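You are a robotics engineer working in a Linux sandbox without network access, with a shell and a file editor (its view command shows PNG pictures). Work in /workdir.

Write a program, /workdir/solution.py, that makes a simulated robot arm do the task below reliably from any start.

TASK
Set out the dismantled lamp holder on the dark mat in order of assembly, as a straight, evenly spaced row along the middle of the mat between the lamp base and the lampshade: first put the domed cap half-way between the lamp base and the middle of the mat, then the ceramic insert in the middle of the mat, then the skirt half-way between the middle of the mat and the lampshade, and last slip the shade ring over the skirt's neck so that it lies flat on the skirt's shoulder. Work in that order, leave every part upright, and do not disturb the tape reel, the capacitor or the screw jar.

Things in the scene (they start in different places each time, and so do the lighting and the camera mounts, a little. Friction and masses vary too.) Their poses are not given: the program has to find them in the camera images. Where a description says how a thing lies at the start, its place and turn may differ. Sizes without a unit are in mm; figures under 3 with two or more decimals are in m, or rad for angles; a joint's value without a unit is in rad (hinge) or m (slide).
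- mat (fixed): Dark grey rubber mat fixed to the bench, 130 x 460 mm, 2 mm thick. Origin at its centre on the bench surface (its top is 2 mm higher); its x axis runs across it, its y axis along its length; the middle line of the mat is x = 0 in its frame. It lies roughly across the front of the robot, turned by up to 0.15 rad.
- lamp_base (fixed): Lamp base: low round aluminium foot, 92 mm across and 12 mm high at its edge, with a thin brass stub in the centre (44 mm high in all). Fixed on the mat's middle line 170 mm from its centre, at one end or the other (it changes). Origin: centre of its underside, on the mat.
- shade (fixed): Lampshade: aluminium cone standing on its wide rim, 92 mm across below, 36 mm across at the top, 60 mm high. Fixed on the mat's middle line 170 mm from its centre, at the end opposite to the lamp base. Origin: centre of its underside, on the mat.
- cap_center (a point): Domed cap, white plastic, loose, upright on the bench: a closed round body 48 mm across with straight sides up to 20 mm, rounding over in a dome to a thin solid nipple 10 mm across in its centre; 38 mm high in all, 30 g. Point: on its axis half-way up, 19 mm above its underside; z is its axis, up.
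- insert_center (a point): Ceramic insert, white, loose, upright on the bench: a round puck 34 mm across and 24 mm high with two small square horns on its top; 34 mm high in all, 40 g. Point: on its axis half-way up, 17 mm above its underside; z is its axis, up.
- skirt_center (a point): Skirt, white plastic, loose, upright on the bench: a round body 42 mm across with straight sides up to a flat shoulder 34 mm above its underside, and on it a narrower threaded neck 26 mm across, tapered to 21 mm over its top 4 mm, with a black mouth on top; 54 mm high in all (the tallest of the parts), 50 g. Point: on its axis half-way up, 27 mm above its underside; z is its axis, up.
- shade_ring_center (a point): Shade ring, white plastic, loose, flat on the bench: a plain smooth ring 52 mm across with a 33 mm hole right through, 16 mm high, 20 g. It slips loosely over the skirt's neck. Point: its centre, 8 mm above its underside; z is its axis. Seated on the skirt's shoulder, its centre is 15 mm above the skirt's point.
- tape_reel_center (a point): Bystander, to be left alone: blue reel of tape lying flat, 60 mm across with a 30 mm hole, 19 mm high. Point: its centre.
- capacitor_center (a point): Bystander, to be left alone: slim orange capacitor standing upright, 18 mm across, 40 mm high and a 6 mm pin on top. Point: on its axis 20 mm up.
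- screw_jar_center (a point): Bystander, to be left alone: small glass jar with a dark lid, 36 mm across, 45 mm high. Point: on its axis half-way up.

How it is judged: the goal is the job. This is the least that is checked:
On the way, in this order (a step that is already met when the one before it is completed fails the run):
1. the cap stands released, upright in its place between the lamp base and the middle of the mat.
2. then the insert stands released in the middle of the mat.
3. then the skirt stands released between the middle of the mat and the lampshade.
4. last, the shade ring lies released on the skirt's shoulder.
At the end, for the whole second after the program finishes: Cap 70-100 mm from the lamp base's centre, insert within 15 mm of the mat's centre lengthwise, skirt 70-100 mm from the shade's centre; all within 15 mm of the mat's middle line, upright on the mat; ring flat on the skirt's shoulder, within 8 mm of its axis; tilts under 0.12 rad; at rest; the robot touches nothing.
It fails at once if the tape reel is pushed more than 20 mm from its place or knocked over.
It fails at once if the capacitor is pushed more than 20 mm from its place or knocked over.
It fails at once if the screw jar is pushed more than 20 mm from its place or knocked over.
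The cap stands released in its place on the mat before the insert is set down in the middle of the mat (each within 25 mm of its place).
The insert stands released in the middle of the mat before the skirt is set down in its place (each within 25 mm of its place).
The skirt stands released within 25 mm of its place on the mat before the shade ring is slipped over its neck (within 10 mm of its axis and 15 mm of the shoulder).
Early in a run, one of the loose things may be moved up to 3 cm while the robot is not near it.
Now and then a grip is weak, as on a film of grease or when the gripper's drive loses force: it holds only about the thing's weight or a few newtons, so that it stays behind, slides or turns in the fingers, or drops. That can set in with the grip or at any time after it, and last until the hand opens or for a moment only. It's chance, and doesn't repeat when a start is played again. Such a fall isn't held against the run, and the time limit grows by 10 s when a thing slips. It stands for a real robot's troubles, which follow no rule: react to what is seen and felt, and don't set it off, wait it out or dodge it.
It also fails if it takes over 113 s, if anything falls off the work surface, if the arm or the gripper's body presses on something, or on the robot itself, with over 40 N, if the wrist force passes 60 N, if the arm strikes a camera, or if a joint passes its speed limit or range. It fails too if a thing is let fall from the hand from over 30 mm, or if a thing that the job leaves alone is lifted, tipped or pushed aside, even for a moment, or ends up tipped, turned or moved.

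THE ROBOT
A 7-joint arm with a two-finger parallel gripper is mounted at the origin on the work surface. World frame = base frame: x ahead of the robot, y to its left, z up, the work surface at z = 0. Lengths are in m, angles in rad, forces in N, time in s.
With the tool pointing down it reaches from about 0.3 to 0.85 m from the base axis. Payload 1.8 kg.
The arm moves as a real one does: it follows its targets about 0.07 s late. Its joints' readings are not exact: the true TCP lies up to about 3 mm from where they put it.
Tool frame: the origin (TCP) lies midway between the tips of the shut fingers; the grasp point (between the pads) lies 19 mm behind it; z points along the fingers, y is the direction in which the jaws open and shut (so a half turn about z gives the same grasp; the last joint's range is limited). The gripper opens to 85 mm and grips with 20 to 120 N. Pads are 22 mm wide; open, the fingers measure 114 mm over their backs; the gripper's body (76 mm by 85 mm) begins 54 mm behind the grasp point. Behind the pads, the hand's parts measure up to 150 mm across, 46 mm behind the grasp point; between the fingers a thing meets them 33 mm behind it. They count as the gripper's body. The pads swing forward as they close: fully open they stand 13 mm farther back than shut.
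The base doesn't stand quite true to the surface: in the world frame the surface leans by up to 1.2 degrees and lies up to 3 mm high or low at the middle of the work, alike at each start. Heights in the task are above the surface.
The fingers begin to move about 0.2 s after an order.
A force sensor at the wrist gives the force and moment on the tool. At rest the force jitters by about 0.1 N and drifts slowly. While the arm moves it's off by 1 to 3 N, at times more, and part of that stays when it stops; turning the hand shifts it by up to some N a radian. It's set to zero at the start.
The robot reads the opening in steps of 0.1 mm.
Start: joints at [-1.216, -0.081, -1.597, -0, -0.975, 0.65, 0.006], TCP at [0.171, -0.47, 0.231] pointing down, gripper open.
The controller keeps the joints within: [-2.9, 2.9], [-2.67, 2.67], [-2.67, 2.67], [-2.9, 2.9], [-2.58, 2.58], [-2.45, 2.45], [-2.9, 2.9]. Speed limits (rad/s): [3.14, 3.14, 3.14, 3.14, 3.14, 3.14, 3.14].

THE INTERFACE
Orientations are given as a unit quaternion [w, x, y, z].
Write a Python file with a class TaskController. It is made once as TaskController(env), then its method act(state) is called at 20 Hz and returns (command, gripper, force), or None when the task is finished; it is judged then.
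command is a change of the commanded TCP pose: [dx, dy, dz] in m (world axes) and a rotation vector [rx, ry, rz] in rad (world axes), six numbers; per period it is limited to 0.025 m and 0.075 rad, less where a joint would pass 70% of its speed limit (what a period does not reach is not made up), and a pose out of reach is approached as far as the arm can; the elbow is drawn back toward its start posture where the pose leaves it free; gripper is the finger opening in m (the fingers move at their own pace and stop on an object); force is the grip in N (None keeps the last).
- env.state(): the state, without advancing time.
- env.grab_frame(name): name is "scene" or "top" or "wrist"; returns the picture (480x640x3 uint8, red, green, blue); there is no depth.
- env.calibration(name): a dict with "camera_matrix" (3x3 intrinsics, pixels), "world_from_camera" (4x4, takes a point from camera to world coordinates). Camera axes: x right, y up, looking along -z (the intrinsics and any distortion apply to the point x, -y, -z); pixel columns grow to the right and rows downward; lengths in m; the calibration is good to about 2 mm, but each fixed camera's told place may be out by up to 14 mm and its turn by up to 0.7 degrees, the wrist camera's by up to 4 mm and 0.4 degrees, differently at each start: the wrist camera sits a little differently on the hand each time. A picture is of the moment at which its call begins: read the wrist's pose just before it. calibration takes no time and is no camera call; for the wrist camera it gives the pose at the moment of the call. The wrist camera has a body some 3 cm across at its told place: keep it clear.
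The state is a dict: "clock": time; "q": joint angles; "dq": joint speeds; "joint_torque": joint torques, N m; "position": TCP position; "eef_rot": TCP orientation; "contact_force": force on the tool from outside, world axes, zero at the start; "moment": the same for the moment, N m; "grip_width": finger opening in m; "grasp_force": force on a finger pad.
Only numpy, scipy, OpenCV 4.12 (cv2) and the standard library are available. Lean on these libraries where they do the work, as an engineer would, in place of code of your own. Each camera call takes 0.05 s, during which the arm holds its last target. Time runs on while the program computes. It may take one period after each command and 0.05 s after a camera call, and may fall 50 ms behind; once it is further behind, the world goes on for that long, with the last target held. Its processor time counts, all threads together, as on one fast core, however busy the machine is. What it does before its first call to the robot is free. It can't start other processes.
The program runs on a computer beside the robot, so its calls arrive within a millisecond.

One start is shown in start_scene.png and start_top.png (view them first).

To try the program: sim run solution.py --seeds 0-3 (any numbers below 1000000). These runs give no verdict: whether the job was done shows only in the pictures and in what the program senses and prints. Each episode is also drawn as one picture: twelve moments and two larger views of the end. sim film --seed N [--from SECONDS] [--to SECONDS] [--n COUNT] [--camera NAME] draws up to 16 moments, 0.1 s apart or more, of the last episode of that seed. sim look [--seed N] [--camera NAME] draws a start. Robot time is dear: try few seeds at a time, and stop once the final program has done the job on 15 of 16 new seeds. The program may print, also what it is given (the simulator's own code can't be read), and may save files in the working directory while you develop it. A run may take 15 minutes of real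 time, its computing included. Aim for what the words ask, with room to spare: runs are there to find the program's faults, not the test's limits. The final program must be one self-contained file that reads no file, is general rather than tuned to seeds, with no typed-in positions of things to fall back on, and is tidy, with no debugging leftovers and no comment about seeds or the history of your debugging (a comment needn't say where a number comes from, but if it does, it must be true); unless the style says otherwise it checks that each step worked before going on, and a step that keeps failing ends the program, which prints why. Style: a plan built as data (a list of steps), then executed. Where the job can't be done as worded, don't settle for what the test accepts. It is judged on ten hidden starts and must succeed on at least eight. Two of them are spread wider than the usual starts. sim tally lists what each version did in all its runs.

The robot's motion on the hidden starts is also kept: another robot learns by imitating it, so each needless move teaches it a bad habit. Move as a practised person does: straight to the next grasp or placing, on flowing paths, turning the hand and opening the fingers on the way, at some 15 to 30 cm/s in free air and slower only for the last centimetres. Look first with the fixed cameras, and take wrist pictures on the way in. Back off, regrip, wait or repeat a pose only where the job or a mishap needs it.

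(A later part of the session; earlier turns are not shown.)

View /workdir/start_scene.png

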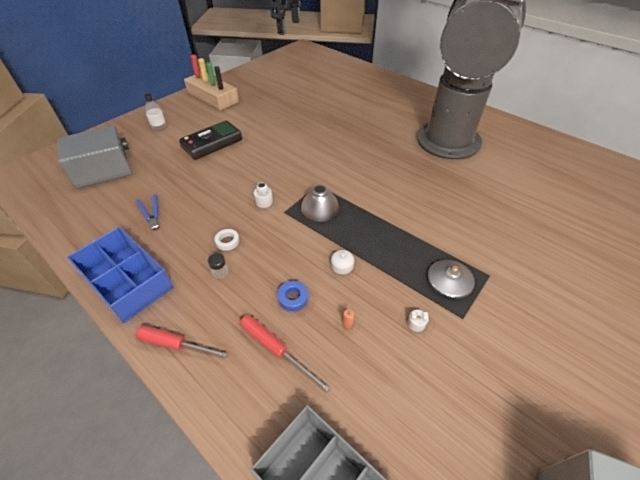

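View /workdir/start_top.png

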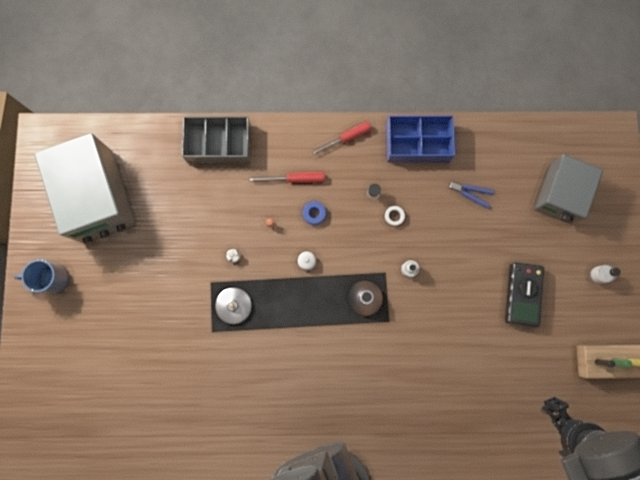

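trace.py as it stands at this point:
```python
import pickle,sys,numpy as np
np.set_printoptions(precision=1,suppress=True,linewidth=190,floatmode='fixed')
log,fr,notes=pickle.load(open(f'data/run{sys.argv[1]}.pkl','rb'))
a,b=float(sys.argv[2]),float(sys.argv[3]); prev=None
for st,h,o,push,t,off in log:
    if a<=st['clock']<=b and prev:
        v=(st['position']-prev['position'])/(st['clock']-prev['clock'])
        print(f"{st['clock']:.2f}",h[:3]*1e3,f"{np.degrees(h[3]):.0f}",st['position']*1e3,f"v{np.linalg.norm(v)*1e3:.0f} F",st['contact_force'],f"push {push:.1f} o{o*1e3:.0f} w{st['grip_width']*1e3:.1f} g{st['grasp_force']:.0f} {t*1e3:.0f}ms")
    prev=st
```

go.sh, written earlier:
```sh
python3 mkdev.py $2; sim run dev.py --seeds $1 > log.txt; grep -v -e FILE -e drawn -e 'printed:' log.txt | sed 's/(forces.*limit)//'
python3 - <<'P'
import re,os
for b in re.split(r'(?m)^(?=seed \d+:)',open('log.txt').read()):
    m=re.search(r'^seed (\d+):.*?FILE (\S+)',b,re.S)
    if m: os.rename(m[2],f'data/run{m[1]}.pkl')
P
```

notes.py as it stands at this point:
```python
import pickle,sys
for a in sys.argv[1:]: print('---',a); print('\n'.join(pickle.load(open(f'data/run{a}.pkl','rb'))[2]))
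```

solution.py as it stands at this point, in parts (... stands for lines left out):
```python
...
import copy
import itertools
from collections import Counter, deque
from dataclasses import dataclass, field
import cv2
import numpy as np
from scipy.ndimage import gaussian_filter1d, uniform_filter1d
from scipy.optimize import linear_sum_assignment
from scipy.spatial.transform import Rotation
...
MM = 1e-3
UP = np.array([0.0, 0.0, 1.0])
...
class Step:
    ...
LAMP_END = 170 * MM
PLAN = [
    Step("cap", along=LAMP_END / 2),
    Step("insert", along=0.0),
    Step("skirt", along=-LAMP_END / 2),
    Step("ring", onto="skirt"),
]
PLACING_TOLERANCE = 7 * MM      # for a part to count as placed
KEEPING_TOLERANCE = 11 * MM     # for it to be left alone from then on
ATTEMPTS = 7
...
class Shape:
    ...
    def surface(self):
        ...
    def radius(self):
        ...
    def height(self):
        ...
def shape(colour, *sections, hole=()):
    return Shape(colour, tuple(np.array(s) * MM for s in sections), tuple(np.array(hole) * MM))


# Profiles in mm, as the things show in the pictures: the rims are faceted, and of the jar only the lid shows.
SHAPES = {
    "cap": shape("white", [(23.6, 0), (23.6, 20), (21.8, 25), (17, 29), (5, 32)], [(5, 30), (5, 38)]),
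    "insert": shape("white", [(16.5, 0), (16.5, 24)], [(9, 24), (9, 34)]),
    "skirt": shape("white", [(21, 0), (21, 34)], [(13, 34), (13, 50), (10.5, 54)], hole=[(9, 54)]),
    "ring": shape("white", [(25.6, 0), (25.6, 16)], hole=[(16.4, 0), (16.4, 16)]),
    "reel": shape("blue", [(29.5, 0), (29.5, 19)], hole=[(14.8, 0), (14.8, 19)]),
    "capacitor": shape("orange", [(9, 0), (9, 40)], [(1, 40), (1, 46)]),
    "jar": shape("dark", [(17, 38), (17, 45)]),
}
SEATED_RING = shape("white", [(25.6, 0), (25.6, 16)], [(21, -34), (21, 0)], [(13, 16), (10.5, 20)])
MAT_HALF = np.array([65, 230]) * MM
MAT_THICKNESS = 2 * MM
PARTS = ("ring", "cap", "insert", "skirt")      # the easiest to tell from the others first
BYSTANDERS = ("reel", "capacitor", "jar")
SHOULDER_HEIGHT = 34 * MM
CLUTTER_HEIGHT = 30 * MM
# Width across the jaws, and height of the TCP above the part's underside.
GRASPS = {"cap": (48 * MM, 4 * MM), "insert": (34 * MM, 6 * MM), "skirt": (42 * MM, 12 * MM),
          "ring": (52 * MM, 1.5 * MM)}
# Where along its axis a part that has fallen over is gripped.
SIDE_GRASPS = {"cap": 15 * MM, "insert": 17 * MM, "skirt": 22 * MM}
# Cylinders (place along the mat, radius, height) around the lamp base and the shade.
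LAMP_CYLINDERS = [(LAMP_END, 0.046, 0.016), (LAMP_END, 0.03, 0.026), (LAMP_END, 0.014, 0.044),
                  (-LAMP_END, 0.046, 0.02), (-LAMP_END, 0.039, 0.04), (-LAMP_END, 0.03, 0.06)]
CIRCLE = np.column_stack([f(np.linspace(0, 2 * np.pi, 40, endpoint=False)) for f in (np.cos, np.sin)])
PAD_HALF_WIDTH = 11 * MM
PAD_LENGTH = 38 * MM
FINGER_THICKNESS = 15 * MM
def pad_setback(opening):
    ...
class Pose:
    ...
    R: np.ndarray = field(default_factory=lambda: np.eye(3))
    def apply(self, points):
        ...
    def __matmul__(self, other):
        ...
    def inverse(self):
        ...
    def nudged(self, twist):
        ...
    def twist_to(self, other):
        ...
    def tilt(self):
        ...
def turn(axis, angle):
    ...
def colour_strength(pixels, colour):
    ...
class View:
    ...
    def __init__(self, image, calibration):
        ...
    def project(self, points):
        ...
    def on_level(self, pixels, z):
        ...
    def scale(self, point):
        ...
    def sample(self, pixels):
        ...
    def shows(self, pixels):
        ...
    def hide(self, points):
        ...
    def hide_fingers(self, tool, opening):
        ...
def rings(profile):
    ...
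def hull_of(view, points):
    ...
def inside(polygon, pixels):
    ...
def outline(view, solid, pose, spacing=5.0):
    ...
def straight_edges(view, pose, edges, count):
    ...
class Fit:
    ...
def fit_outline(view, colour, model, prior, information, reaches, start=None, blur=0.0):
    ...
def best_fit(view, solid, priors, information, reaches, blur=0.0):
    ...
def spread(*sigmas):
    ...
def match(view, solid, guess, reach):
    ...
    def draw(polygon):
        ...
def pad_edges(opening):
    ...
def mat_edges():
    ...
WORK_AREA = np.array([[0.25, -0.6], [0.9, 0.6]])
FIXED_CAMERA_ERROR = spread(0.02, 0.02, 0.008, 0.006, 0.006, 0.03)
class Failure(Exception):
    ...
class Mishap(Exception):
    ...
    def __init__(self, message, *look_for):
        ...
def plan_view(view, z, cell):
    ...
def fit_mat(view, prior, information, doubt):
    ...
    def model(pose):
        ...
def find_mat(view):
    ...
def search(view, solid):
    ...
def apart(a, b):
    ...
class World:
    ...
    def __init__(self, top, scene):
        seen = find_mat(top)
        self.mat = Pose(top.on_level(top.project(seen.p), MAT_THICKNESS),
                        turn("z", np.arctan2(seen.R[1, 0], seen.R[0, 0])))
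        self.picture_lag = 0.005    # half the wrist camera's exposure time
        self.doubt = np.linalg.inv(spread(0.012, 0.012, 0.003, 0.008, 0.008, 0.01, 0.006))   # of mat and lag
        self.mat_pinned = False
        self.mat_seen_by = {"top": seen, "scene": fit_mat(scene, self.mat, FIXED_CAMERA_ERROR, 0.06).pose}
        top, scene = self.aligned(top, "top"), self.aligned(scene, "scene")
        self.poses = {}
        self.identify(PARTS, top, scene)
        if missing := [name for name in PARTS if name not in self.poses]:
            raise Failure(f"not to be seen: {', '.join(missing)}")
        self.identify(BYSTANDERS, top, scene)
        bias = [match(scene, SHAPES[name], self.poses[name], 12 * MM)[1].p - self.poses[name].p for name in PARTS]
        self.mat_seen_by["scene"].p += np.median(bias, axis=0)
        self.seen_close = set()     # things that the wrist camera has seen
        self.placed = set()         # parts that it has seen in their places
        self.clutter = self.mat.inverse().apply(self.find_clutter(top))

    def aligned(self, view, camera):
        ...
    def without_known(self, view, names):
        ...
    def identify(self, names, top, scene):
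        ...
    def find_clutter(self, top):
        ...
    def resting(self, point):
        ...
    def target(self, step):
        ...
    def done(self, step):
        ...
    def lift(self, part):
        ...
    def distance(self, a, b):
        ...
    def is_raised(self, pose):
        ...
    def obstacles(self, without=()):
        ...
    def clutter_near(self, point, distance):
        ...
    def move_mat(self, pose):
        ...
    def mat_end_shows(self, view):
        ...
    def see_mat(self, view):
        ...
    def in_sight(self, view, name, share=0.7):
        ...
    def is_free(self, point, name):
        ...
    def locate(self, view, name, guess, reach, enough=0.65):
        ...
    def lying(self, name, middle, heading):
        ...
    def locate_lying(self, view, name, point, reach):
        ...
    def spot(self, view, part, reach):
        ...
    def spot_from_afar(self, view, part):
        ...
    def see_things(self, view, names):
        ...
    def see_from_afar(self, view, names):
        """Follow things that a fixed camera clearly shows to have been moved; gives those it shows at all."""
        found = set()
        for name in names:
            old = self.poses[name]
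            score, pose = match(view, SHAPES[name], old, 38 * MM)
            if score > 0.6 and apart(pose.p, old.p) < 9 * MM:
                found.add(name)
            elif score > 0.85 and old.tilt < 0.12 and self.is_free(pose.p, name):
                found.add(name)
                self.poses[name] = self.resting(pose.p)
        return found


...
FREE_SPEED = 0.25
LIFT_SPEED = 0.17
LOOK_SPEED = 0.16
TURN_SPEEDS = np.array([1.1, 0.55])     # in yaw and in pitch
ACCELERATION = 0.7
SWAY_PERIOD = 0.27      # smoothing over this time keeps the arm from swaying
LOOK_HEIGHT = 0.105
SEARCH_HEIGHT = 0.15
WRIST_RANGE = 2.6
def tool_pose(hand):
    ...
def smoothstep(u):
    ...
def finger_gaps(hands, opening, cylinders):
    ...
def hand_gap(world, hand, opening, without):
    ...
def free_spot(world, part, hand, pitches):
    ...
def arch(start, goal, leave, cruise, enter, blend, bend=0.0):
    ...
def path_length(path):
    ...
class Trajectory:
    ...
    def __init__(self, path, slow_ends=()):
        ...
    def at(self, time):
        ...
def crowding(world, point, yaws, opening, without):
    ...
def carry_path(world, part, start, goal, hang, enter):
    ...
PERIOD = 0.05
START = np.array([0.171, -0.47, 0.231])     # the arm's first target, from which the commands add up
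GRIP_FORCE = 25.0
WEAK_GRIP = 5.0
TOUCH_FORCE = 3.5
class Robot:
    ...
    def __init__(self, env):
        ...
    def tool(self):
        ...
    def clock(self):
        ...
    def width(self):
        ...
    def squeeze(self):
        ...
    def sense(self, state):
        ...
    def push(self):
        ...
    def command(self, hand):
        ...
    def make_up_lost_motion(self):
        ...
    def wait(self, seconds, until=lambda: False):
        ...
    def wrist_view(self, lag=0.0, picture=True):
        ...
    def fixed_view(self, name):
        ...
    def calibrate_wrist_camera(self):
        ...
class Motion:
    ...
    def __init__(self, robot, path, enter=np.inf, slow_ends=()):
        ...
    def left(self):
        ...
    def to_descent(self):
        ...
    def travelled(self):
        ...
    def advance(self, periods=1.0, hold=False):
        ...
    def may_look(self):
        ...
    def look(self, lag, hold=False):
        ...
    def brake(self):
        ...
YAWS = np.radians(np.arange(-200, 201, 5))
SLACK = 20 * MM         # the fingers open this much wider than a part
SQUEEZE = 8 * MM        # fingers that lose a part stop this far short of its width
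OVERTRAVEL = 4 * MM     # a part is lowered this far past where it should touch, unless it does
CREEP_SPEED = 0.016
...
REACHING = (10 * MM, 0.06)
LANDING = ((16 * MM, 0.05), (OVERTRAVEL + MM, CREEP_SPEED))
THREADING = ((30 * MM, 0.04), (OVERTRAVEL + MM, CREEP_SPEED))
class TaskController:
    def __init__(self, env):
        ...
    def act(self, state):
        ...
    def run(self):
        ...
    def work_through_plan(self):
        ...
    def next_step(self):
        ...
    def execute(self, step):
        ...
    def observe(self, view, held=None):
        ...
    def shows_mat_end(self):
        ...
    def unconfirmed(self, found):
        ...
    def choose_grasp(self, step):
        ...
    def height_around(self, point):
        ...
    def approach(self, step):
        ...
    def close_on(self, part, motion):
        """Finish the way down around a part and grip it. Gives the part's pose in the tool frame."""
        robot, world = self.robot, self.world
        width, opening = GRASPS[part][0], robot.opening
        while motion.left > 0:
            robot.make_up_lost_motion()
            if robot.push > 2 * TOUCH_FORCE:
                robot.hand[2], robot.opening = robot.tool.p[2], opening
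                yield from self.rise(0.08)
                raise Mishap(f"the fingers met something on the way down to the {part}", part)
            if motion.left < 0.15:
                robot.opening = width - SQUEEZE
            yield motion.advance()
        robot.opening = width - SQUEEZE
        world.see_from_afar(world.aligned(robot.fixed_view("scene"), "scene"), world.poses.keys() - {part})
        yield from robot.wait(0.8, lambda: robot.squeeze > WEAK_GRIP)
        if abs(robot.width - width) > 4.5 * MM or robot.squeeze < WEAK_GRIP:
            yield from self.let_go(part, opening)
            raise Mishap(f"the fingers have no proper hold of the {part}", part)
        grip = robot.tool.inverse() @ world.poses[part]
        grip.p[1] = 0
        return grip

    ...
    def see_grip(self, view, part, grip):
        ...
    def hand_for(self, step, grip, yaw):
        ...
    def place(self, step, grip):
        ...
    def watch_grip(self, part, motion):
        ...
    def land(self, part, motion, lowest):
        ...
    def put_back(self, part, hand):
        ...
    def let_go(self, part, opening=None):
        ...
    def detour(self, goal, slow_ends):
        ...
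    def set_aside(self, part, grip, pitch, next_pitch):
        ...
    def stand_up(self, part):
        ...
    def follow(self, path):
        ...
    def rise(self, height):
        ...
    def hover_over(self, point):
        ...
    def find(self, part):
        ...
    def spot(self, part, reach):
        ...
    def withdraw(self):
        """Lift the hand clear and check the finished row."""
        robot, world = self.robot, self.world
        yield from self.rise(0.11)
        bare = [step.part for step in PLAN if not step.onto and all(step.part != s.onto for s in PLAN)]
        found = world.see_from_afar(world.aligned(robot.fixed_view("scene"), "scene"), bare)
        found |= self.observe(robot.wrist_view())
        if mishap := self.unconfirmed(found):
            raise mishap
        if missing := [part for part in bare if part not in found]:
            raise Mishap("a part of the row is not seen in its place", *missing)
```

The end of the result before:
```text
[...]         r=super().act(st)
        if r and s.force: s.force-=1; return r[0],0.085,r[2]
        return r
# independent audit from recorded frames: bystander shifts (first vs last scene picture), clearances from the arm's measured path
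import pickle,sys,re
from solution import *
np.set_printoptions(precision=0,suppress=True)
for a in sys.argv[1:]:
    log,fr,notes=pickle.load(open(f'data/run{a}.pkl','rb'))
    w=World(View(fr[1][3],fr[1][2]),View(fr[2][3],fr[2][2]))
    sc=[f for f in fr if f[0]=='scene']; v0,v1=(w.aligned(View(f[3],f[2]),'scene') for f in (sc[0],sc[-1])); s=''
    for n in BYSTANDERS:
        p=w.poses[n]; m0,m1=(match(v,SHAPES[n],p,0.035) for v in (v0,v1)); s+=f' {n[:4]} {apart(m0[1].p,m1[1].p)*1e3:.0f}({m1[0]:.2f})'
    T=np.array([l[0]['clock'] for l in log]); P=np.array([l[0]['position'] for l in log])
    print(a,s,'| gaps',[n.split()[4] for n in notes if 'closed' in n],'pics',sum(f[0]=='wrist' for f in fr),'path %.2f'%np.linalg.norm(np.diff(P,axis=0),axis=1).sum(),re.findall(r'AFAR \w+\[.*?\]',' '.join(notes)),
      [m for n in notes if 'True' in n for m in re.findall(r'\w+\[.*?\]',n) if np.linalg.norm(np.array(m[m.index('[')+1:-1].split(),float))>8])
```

```bash
cd /workdir && python3 - <<'P'
exec(open('ed.py').read())
rep('''        bias = [match(scene, SHAPES[name], self.poses[name], 12 * MM)[1].p - self.poses[name].p for name in PARTS]
        self.mat_seen_by["scene"].p += np.median(bias, axis=0)
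''','''        bias = {name: match(scene, SHAPES[name], pose, 15 * MM)[1].p - pose.p for name, pose in self.poses.items()}
        common = np.median([bias[name] for name in PARTS], axis=0)
        self.mat_seen_by["scene"].p += common
        self.scene_bias = {name: bias[name] - common for name in bias.keys() - PARTS}
''')
rep('''        """Follow things that a fixed camera clearly shows to have been moved; gives those it shows at all."""
        found = set()
        for name in names:
            old = self.poses[name]
            score, pose = match(view, SHAPES[name], old, 38 * MM)
''','''        """Follow things that the scene camera clearly shows to have been moved; gives those it shows at all."""
        view, found = self.aligned(view, "scene"), set()
        for name in names:
            old = self.poses[name]
            score, pose = match(view, SHAPES[name], old, 38 * MM)
            pose = Pose(pose.p - self.scene_bias.get(name, 0), pose.R)
''')
rep('world.see_from_afar(world.aligned(robot.fixed_view("scene"), "scene"),','world.see_from_afar(robot.fixed_view("scene"),')
rep('"ring": (52 * MM, 1.5 * MM)','"ring": (52 * MM, 2.5 * MM)')
save()
P
cat > t9.py <<'P'
import pickle,sys,glob
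from solution import *
np.set_printoptions(precision=0,suppress=True)
for a in sys.argv[1:]:
    log,fr,notes=pickle.load(open(f'data/run{a}.pkl','rb'))
    w=World(View(fr[1][3],fr[1][2]),View(fr[2][3],fr[2][2]))
    s=f'{a} '+' '.join(f'{n}{b[:2]*1e3}' for n,b in w.scene_bias.items())
    for f in [f for f in fr if f[0]=='scene'][1:]:
        old={n:w.poses[n].p.copy() for n in BYSTANDERS}
        w.see_from_afar(View(f[3],f[2]),BYSTANDERS)
        s+=''.join(f' AFAR {n}{(w.poses[n].p-old[n])*1e3}' for n in BYSTANDERS if apart(w.poses[n].p,old[n])>1e-3)
    print(s)
P
ls data | head -80; OMP_NUM_THREADS=1 python3 t9.py 4 5 6 7 8 9 10 11 12 13 14 15 19 22 24 25 26 27 28 29 30
```

```text
m0.pkl
m1.pkl
run0.pkl
run1.pkl
run10.pkl
run11.pkl
run12.pkl
run13.pkl
run14.pkl
run15.pkl
run19.pkl
run2.pkl
run20.pkl
run22.pkl
run23.pkl
run24.pkl
run25.pkl
run26.pkl
run27.pkl
run28.pkl
run29.pkl
run3.pkl
run30.pkl
run4.pkl
run5.pkl
run6.pkl
run7.pkl
run8.pkl
run9.pkl
s0.pkl
s1.pkl
s10.pkl
s11.pkl
s12.pkl
s13.pkl
s14.pkl
s15.pkl
s16.pkl
s17.pkl
s18.pkl
s19.pkl
s2.pkl
s20.pkl
s21.pkl
s22.pkl
s23.pkl
s3.pkl
s4.pkl
s5.pkl
s6.pkl
s7.pkl
s8.pkl
s9.pkl
4 reel[1. 4.] capacitor[ 1. -0.] jar[9. 5.]
5 reel[2. 4.] capacitor[0. 2.] jar[6. 1.]
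6 reel[1. 1.] capacitor[ 1. -1.] jar[7. 6.]
7 reel[3. 1.] capacitor[-1. -0.] jar[8. 8.]
8 reel[3. 2.] capacitor[0. 2.] jar[9. 7.]
9 reel[2. 2.] capacitor[2. 3.] jar[8. 7.]
10 reel[-1.  0.] capacitor[ 2. -0.] jar[4. 5.]
11 reel[1. 4.] capacitor[-2.  0.] jar[7. 6.]
12 reel[1. 3.] capacitor[-1.  2.] jar[3. 6.]
13 reel[-0.  2.] capacitor[-3. -0.] jar[8. 6.]
14 reel[1. 1.] capacitor[1. 4.] jar[7. 2.]
15 reel[4. 4.] capacitor[-0. -0.] jar[7. 9.]
19 reel[4. 4.] capacitor[-0. -0.] jar[9. 7.]
22 reel[1. 3.] capacitor[-1.  0.] jar[8. 8.]
24 reel[4. 1.] capacitor[-1.  1.] jar[10.  4.]
25 reel[1. 0.] capacitor[1. 4.] jar[5. 3.]
26 reel[0. 2.] capacitor[2. 1.] jar[8. 6.]
27 reel[ 0. -1.] capacitor[-0.  1.] jar[5. 5.]
28 reel[ 3. -1.] capacitor[3. 3.] jar[6. 5.]
29 reel[ 0. -0.] capacitor[ 3. -1.] jar[8. 5.]
30 reel[1. 2.] capacitor[-1.  1.] jar[6. 5.]
```

```bash
cd /workdir && bash go.sh 40-41 drop.py; ls -t pics | head
```

```text
seed 40: ran (29.29 s, 0.24 s of it while the program computed)
  peaks : {'wrist_N': 26.62, 'joint_speed': 0.34}
    DROP cap t4.7 [ 613.7 -217.9   46.3]
    5.3 s: the cap has slipped out of the fingers
      found cap t5.5 [ 582.9 -144.6    1.1] tilt 0.00 [-0.  0. 10.]
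    DROP insert t12.4 [491.3  21.6  37.1]
    13.0 s: the insert has slipped out of the fingers
      found insert t13.2 [439.9   7.7   1.8] tilt 0.00 [ 0.  0. 10.]
    DROP skirt t16.8 [520.2  84.8  59.1]
    DROP ring t21.3 [574.8 183.7  86.9]
    22.0 s: the ring has slipped out of the fingers
      found ring t22.2 [531.  112.8  -0.6] tilt 0.00 [ 0.  0. 10.]
      found skirt t22.3 [450.8  91.    1.5] tilt 0.00 [ 0.  0. 10.]
    done: the row is laid out and the ring is seated
    END cap[-0.8 85.  -0.1] insert[-4.6 -2.5  0.2] skirt[ -4.3 -86.2  -0.3] ring[ -5.7 -85.8  33. ]
seed 41: ran (31.78 s, 0.23 s of it while the program computed)
  peaks : {'wrist_N': 7.87, 'joint_speed': 0.36}
    DROP cap t5.0 [ 467.7 -100.7   35. ]
    5.6 s: the cap has slipped out of the fingers
      found cap t5.8 [ 440.5 -113.3    2.1] tilt 0.00 [ 0.  0. 10.]
    DROP insert t10.1 [463.1   5.1  38.4]
    10.7 s: the insert has slipped out of the fingers
      found insert t10.9 [432.4 -32.4   2. ] tilt 0.00 [ 0.  0. 10.]
    DROP skirt t14.9 [588.6 -16.9  45.8]
    15.6 s: the skirt has slipped out of the fingers
      found skirt t15.8 [517.4  25.3  -0.7] tilt 0.00 [ 0.  0. 10.]
    DROP ring t23.7 [549.1 245.2  87.7]
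    24.3 s: the ring has slipped out of the fingers
      found ring t24.5 [502.6 172.5  -1. ] tilt 0.01 [ 0.1  0.  10. ]
    done: the row is laid out and the ring is seated
    END cap[ 2.  82.1  0.6] insert[ 2.2 -0.1  0.1] skirt[  0.8 -84.3  -0.2] ring[  0.7 -84.9  33.3]
2 run
film_63_41.png
film_63_40.png
m.png
film_61_25.png
film_61_22.png
film_61_19.png
film_61_15.png
film_61_11.png
film_61_9.png
film_55_30.png
```

View /workdir/pics/film_63_40.png

```bash
cd /workdir && OMP_NUM_THREADS=1 python3 notes.py 40; OMP_NUM_THREADS=1 python3 trace.py 40 16.5 19; sim tally | tail -2
```

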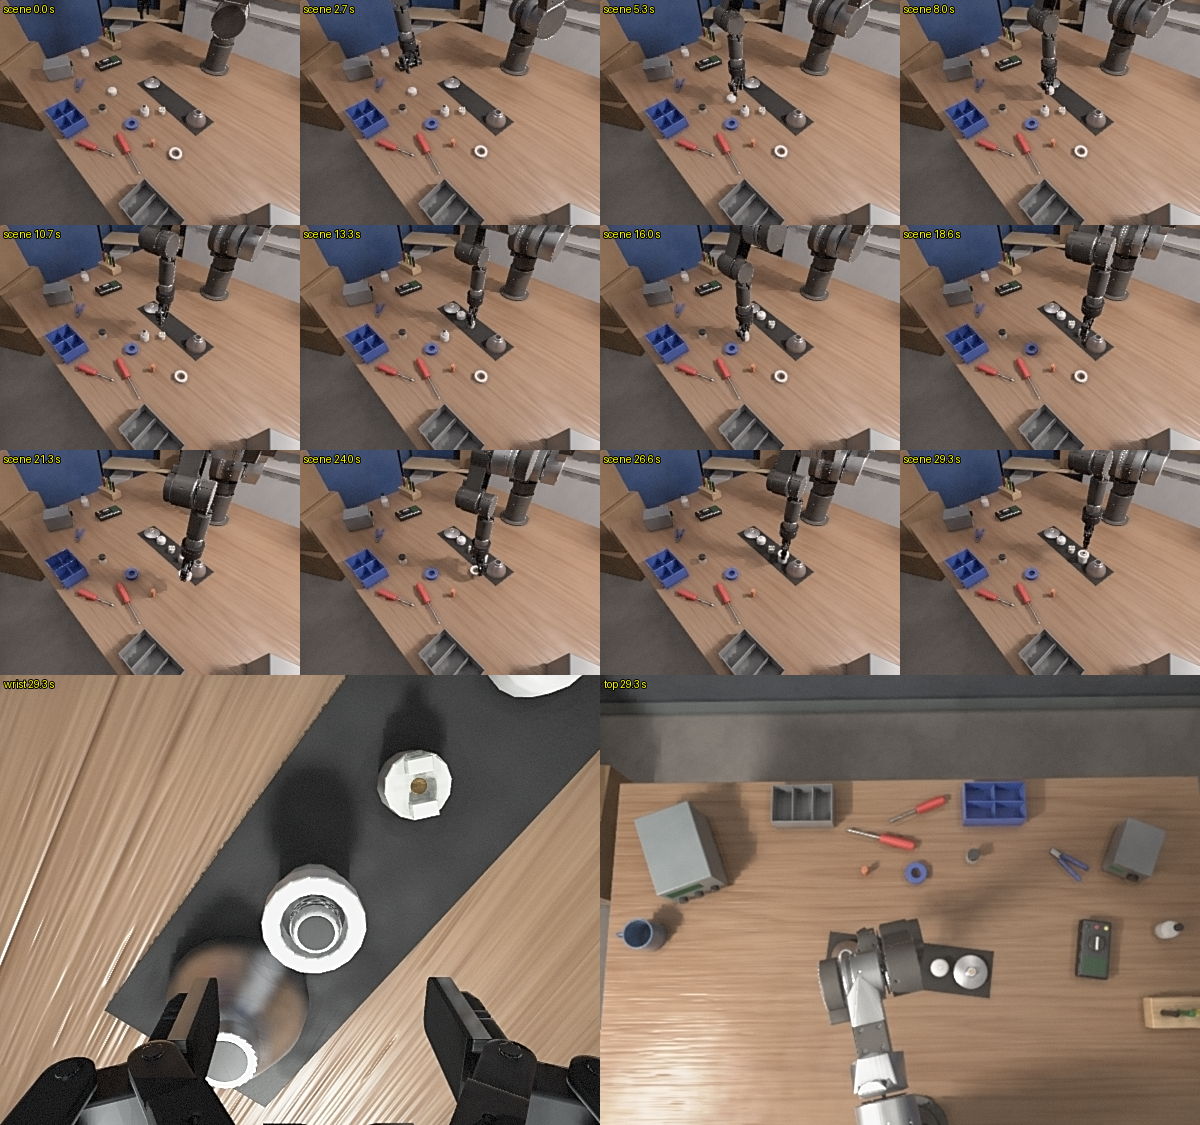

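```text
--- 40
 1.29 see z222 mat [435.    6.6   3.1] [  0.1   0.  172.4] False
 1.69 see z205 mat [434.9   6.5   3. ] [  0.1   0.  172.4] True
 2.69 see z124 mat [434.9   6.5   3. ] [  0.1   0.  172.4] True cap[-2.  -0.4 -0. ]
 4.04 closed cap gap 67 [-0.5  0.   5. ] AFAR ring[-19.3  10.6  -0. ]
 5.19 let go at [ 558.4 -116.3   54.5] push 1.9 w 40.0
 5.99 see z65 mat [435.8   7.2   2.1] [  0.1  -0.  172.4] True cap[ 0.2  0.6 -0.7]
 7.14 closed cap gap 64 [-0.7  0.   4.8]
 7.94 grip cap [-0.7  0.   4.8] -> (array([-0.7,  0. ,  4.8]), 'tilt 0.00') 
 7.94 see z49 mat [435.    6.9   1.9] [  0.1  -0.  172.4] True
 8.89 let go at [424.  -77.8   6.8] push 3.9 w 46.8
 9.84 see z62 mat [435.1   6.2   2.6] [  0.1  -0.1 172.4] True cap[ 1.5 -0.4  0.9]
10.59 see z100 mat [435.2   6.2   2.5] [  0.1  -0.1 172.4] True cap[ 0.  -0.2 -0.2] insert[-1.2  0.1 -0.1] skirt[-0.1  0.2 -0.3]
11.74 closed insert gap 31 [-0.1  0.   6.6]
12.29 grip insert [-0.1  0.   6.6] -> (array([-0.1,  0. ,  6.6]), 'tilt 0.00') 
12.29 see z32 mat [435.3   6.2   2.5] [  0.1  -0.1 172.4] True skirt[ 0.3 -0.7  0. ]
12.89 let go at [437.1   8.1  25.9] push 4.7 w 26.1
14.44 see z104 mat [435.3   6.2   2.5] [  0.1  -0.2 172.4] True reel[-0.2  1.  -0.1] skirt[-0.7  0.8  0. ]
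15.69 closed skirt gap 16 [-0.2  0.  12.8]
16.64 grip skirt [-0.2  0.  12.8] -> (array([-0.2,  0. , 12.8]), 'tilt 0.00') 
16.64 see z59 mat [435.4   6.2   2.5] [  0.1  -0.2 172.4] True
17.24 let go at [449.5  91.2  33.7] push 32.5 w 37.7
18.09 see z72 mat [435.3   6.2   2.3] [  0.1  -0.2 172.4] True insert[0.3 0.1 0.4] skirt[ 3.6  0.1 -0.1]
19.09 see z100 mat [435.4   6.2   2. ] [  0.1  -0.2 172.4] True capacitor[-0.1 -2.9 -0.6] ring[-3.  -1.1 -0.7]
20.34 closed ring gap 87 [0.2 0.  3.4]
21.54 grip ring [0.2 0.  3.4] -> (array([0.9, 0.2, 7.5]), 'tilt 0.03') 
21.54 see z87 mat [435.5   6.1   2. ] [  0.1  -0.2 172.4] True skirt[-0.4 -0.3 -0.4]
21.89 let go at [475.1 111.9  93.1] push 1.4 w 44.0
22.44 see z88 mat [435.5   6.    2.2] [  0.1  -0.3 172.4] True insert[0.  0.  0.1] ring[0.  0.  0.1] skirt[0.  0.  0.1]
24.54 closed ring gap 16 [-0.   0.   3.1]
25.34 grip ring [-0.   0.   3.1] -> (array([-1.6,  0.2,  4.2]), 'tilt 0.09') 
25.34 see z77 mat [435.4   6.    2.2] [  0.1  -0.3 172.4] True insert[-0.4 -0.1 -0. ]
26.69 let go at [452.5  89.9  38.1] push 5.0 w 51.2
27.94 see z110 mat [435.2   6.1   2.1] [  0.1  -0.3 172.4] True insert[0.1 0.1 0.1] ring[ 0.7 -0.8 -0.7]
16.54 [540.0  73.5  55.7] -70 [564.1  57.2  59.2] v250 F [-0.8  2.5 -1.3] push -0.4 o34 w41.1 g26 0ms
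16.59 [525.7  80.7  55.4] -70 [555.2  65.8  59.4] v247 F [-1.0  2.2  0.3] push 1.0 o34 w41.1 g26 0ms
16.64 [510.6  85.9  54.7] -70 [545.3  73.2  59.4] v246 F [ 0.8  2.6 -1.9] push -0.9 o34 w41.1 g26 29ms
16.74 [498.8  88.5  53.6] -70 [523.8  84.2  59.7] v242 F [-3.1  3.1 -0.2] push 0.6 o34 w41.1 g26 0ms
16.79 [487.2  90.1  51.8] -70 [520.2  84.8  59.1] v75 F [ 7.5 -2.2 -2.3] push -1.1 o34 w41.1 g26 0ms
16.84 [476.3  91.0  49.4] -70 [506.0  89.1  58.3] v296 F [-0.9  0.5  0.1] push 1.1 o34 w41.1 g26 0ms
16.89 [466.8  91.2  46.2] -70 [492.8  91.9  56.8] v271 F [-2.7  3.4 -1.1] push -0.0 o34 w41.1 g26 1ms
16.94 [459.1  91.1  42.3] -70 [481.8  91.6  54.8] v224 F [-0.5 -0.7 -0.6] push 0.3 o34 w41.1 g26 0ms
16.99 [453.5  90.8  38.1] -70 [472.2  92.6  52.2] v200 F [-0.5  2.6  0.6] push 1.3 o34 w41.1 g26 0ms
17.04 [449.8  90.6  34.0] -70 [464.0  92.8  48.8] v178 F [-0.1 -0.1  2.2] push 2.7 o34 w47.0 g0 0ms
17.09 [447.8  90.4  30.1] -70 [457.7  92.2  44.7] v149 F [ 0.1  0.6 -1.1] push -0.4 o34 w54.2 g0 0ms
17.14 [447.0  90.3  26.6] -70 [453.2  92.0  40.3] v126 F [ 0.6  0.2 -1.1] push -0.3 o34 w50.1 g0 0ms
17.19 [446.8  90.3  23.6] -70 [450.0  91.4  35.8] v112 F [-0.7 -1.0 -1.0] push -0.2 o34 w42.8 g0 0ms
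17.24 [446.8  90.3  33.9] -70 [449.5  91.2  33.7] v44 F [-5.1 -1.2 31.9] push 32.5 o62 w37.7 g18 0ms
17.29 [446.8  90.3  33.9] -70 [450.9  91.6  34.5] v33 F [-1.6  0.7 34.4] push 34.8 o62 w34.4 g25 0ms
17.34 [446.8  90.3  33.9] -70 [450.7  91.3  34.8] v11 F [ 0.0  0.5 12.6] push 12.9 o62 w34.3 g13 0ms
17.39 [446.8  90.3  33.9] -70 [450.2  91.5  35.5] v17 F [-0.3  0.4  1.3] push 1.3 o62 w34.1 g7 0ms
17.44 [446.8  90.3  33.9] -70 [449.8  91.3  35.4] v10 F [0.8 0.5 2.2] push 2.0 o62 w34.1 g8 0ms
17.49 [446.8  90.3  33.9] -70 [449.0  91.0  35.3] v18 F [0.1 0.2 0.3] push 0.1 o62 w40.1 g0 0ms
17.54 [446.8  90.3  34.0] -70 [447.6  91.0  34.9] v28 F [-0.5  0.0  0.0] push -0.2 o62 w47.4 g0 3ms
17.59 [446.8  90.3  34.4] -70 [447.5  90.7  35.0] v5 F [-0.2 -0.1 -0.4] push -0.4 o62 w54.7 g0 0ms
17.64 [446.8  90.3  35.4] -70 [447.8  90.9  35.2] v9 F [-0.0 -0.0 -0.3] push -0.2 o62 w61.3 g0 0ms
17.69 [446.8  90.3  37.4] -70 [447.5  90.9  35.2] v7 F [ 0.0 -0.0 -0.3] push -0.2 o62 w62.0 g0 0ms
17.74 [446.8  90.3  40.7] -70 [446.4  90.5  35.0] v23 F [ 0.2 -0.8 -0.6] push -0.3 o62 w62.0 g0 0ms
17.79 [446.8  90.3  45.5] -70 [444.8  90.3  35.1] v34 F [ 0.8 -0.1 -0.2] push 0.0 o62 w62.0 g0 0ms
17.84 [446.8  90.3  51.7] -70 [442.6  89.8  36.5] v52 F [-0.3 -0.8 -1.7] push -1.1 o62 w62.0 g0 0ms
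17.89 [447.3  90.7  58.9] -70 [441.8  89.6  40.4] v81 F [-0.5 -1.4 -1.6] push -0.7 o62 w62.0 g0 0ms
17.94 [448.5  91.5  66.7] -70 [442.9  89.9  47.1] v134 F [-0.0  0.3 -1.3] push -0.4 o62 w62.0 g0 1ms
17.99 [450.7  93.0  74.5] -70 [444.9  90.3  55.4] v171 F [-0.1  0.4 -0.1] push 0.6 o62 w62.0 g0 0ms
18.04 [455.6  96.6  83.8] -70 [447.2  90.8  64.3] v185 F [-0.8 -0.3 -0.7] push 0.1 o72 w62.0 g0 0ms
18.09 [463.3 102.0  91.6] -70 [449.9  91.7  73.2] v187 F [-0.6 -1.9 -0.9] push -0.1 o72 w62.0 g0 30ms
18.19 [470.9 107.4  96.2] -70 [460.3  96.6  89.1] v196 F [ 3.5 -1.2  1.3] push 1.9 o72 w62.0 g0 0ms
18.24 [479.6 113.5  99.6] -70 [462.0  99.3  93.6] v110 F [-1.1 -3.0  0.1] push 0.5 o72 w62.0 g0 0ms
18.29 [489.0 120.2 102.0] -70 [467.3 104.5  98.2] v174 F [-0.9 -0.7 -0.6] push -0.1 o72 w67.8 g0 0ms
18.34 [498.9 127.3 103.4] -70 [476.0 110.2 102.7] v228 F [-1.7  0.2 -1.6] push -0.8 o72 w71.8 g0 0ms
18.39 [509.0 134.4 104.2] -70 [486.3 117.0 105.6] v254 F [-2.4 -0.2 -0.9] push -0.1 o72 w72.0 g0 0ms
18.44 [519.1 141.6 104.6] -70 [496.0 124.0 107.0] v240 F [-1.2 -0.5  1.5] push 2.1 o72 w72.0 g0 1ms
18.49 [529.3 148.8 104.7] -70 [505.6 131.0 107.5] v239 F [ 1.3 -0.4  0.4] push 0.8 o72 w72.0 g0 0ms
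18.54 [539.5 156.0 104.7] -70 [515.4 138.1 107.4] v242 F [ 0.3 -0.3 -1.1] push -0.5 o72 w72.0 g0 0ms
18.59 [549.7 163.2 104.7] -70 [525.3 145.2 107.2] v245 F [ 0.6 -1.5 -1.3] push -0.6 o72 w72.0 g0 0ms
18.64 [559.6 170.2 104.6] -70 [535.4 152.4 106.8] v246 F [-0.6  0.2 -1.5] push -0.5 o72 w72.0 g0 2ms
18.69 [569.0 176.9 104.5] -70 [545.4 159.5 106.5] v247 F [ 0.4  0.8 -1.0] push -0.1 o72 w72.0 g0 1ms
18.74 [577.7 183.0 104.3] -70 [555.4 166.6 106.3] v244 F [ 0.8 -2.2  0.7] push 1.4 o72 w72.0 g0 0ms
18.79 [585.7 188.7 103.8] -70 [564.9 173.3 106.0] v235 F [-0.7 -0.4  1.0] push 1.6 o72 w72.0 g0 0ms
18.84 [593.0 193.8 103.0] -70 [573.9 179.6 105.6] v219 F [ 0.2 -0.6  1.8] push 2.2 o72 w72.0 g0 2ms
18.89 [599.7 198.6 101.7] -70 [582.1 185.4 105.0] v201 F [1.6 0.9 0.2] push 0.5 o72 w72.0 g0 0ms
18.94 [606.0 203.1  99.8] -70 [589.6 190.7 104.2] v185 F [ 1.1 -1.6 -0.5] push -0.2 o72 w72.0 g0 0ms
18.99 [612.1 207.4  97.3] -70 [596.5 195.6 103.1] v170 F [ 1.0 -0.8 -1.3] push -0.8 o72 w72.0 g0 2ms
version 11, dev.py: 2 runs, on seeds 40-41; peak wrist force 27 N, highest fall 59 mm, largest shift of a thing to be left alone 0 mm
The program as it stands hasn't run.
```

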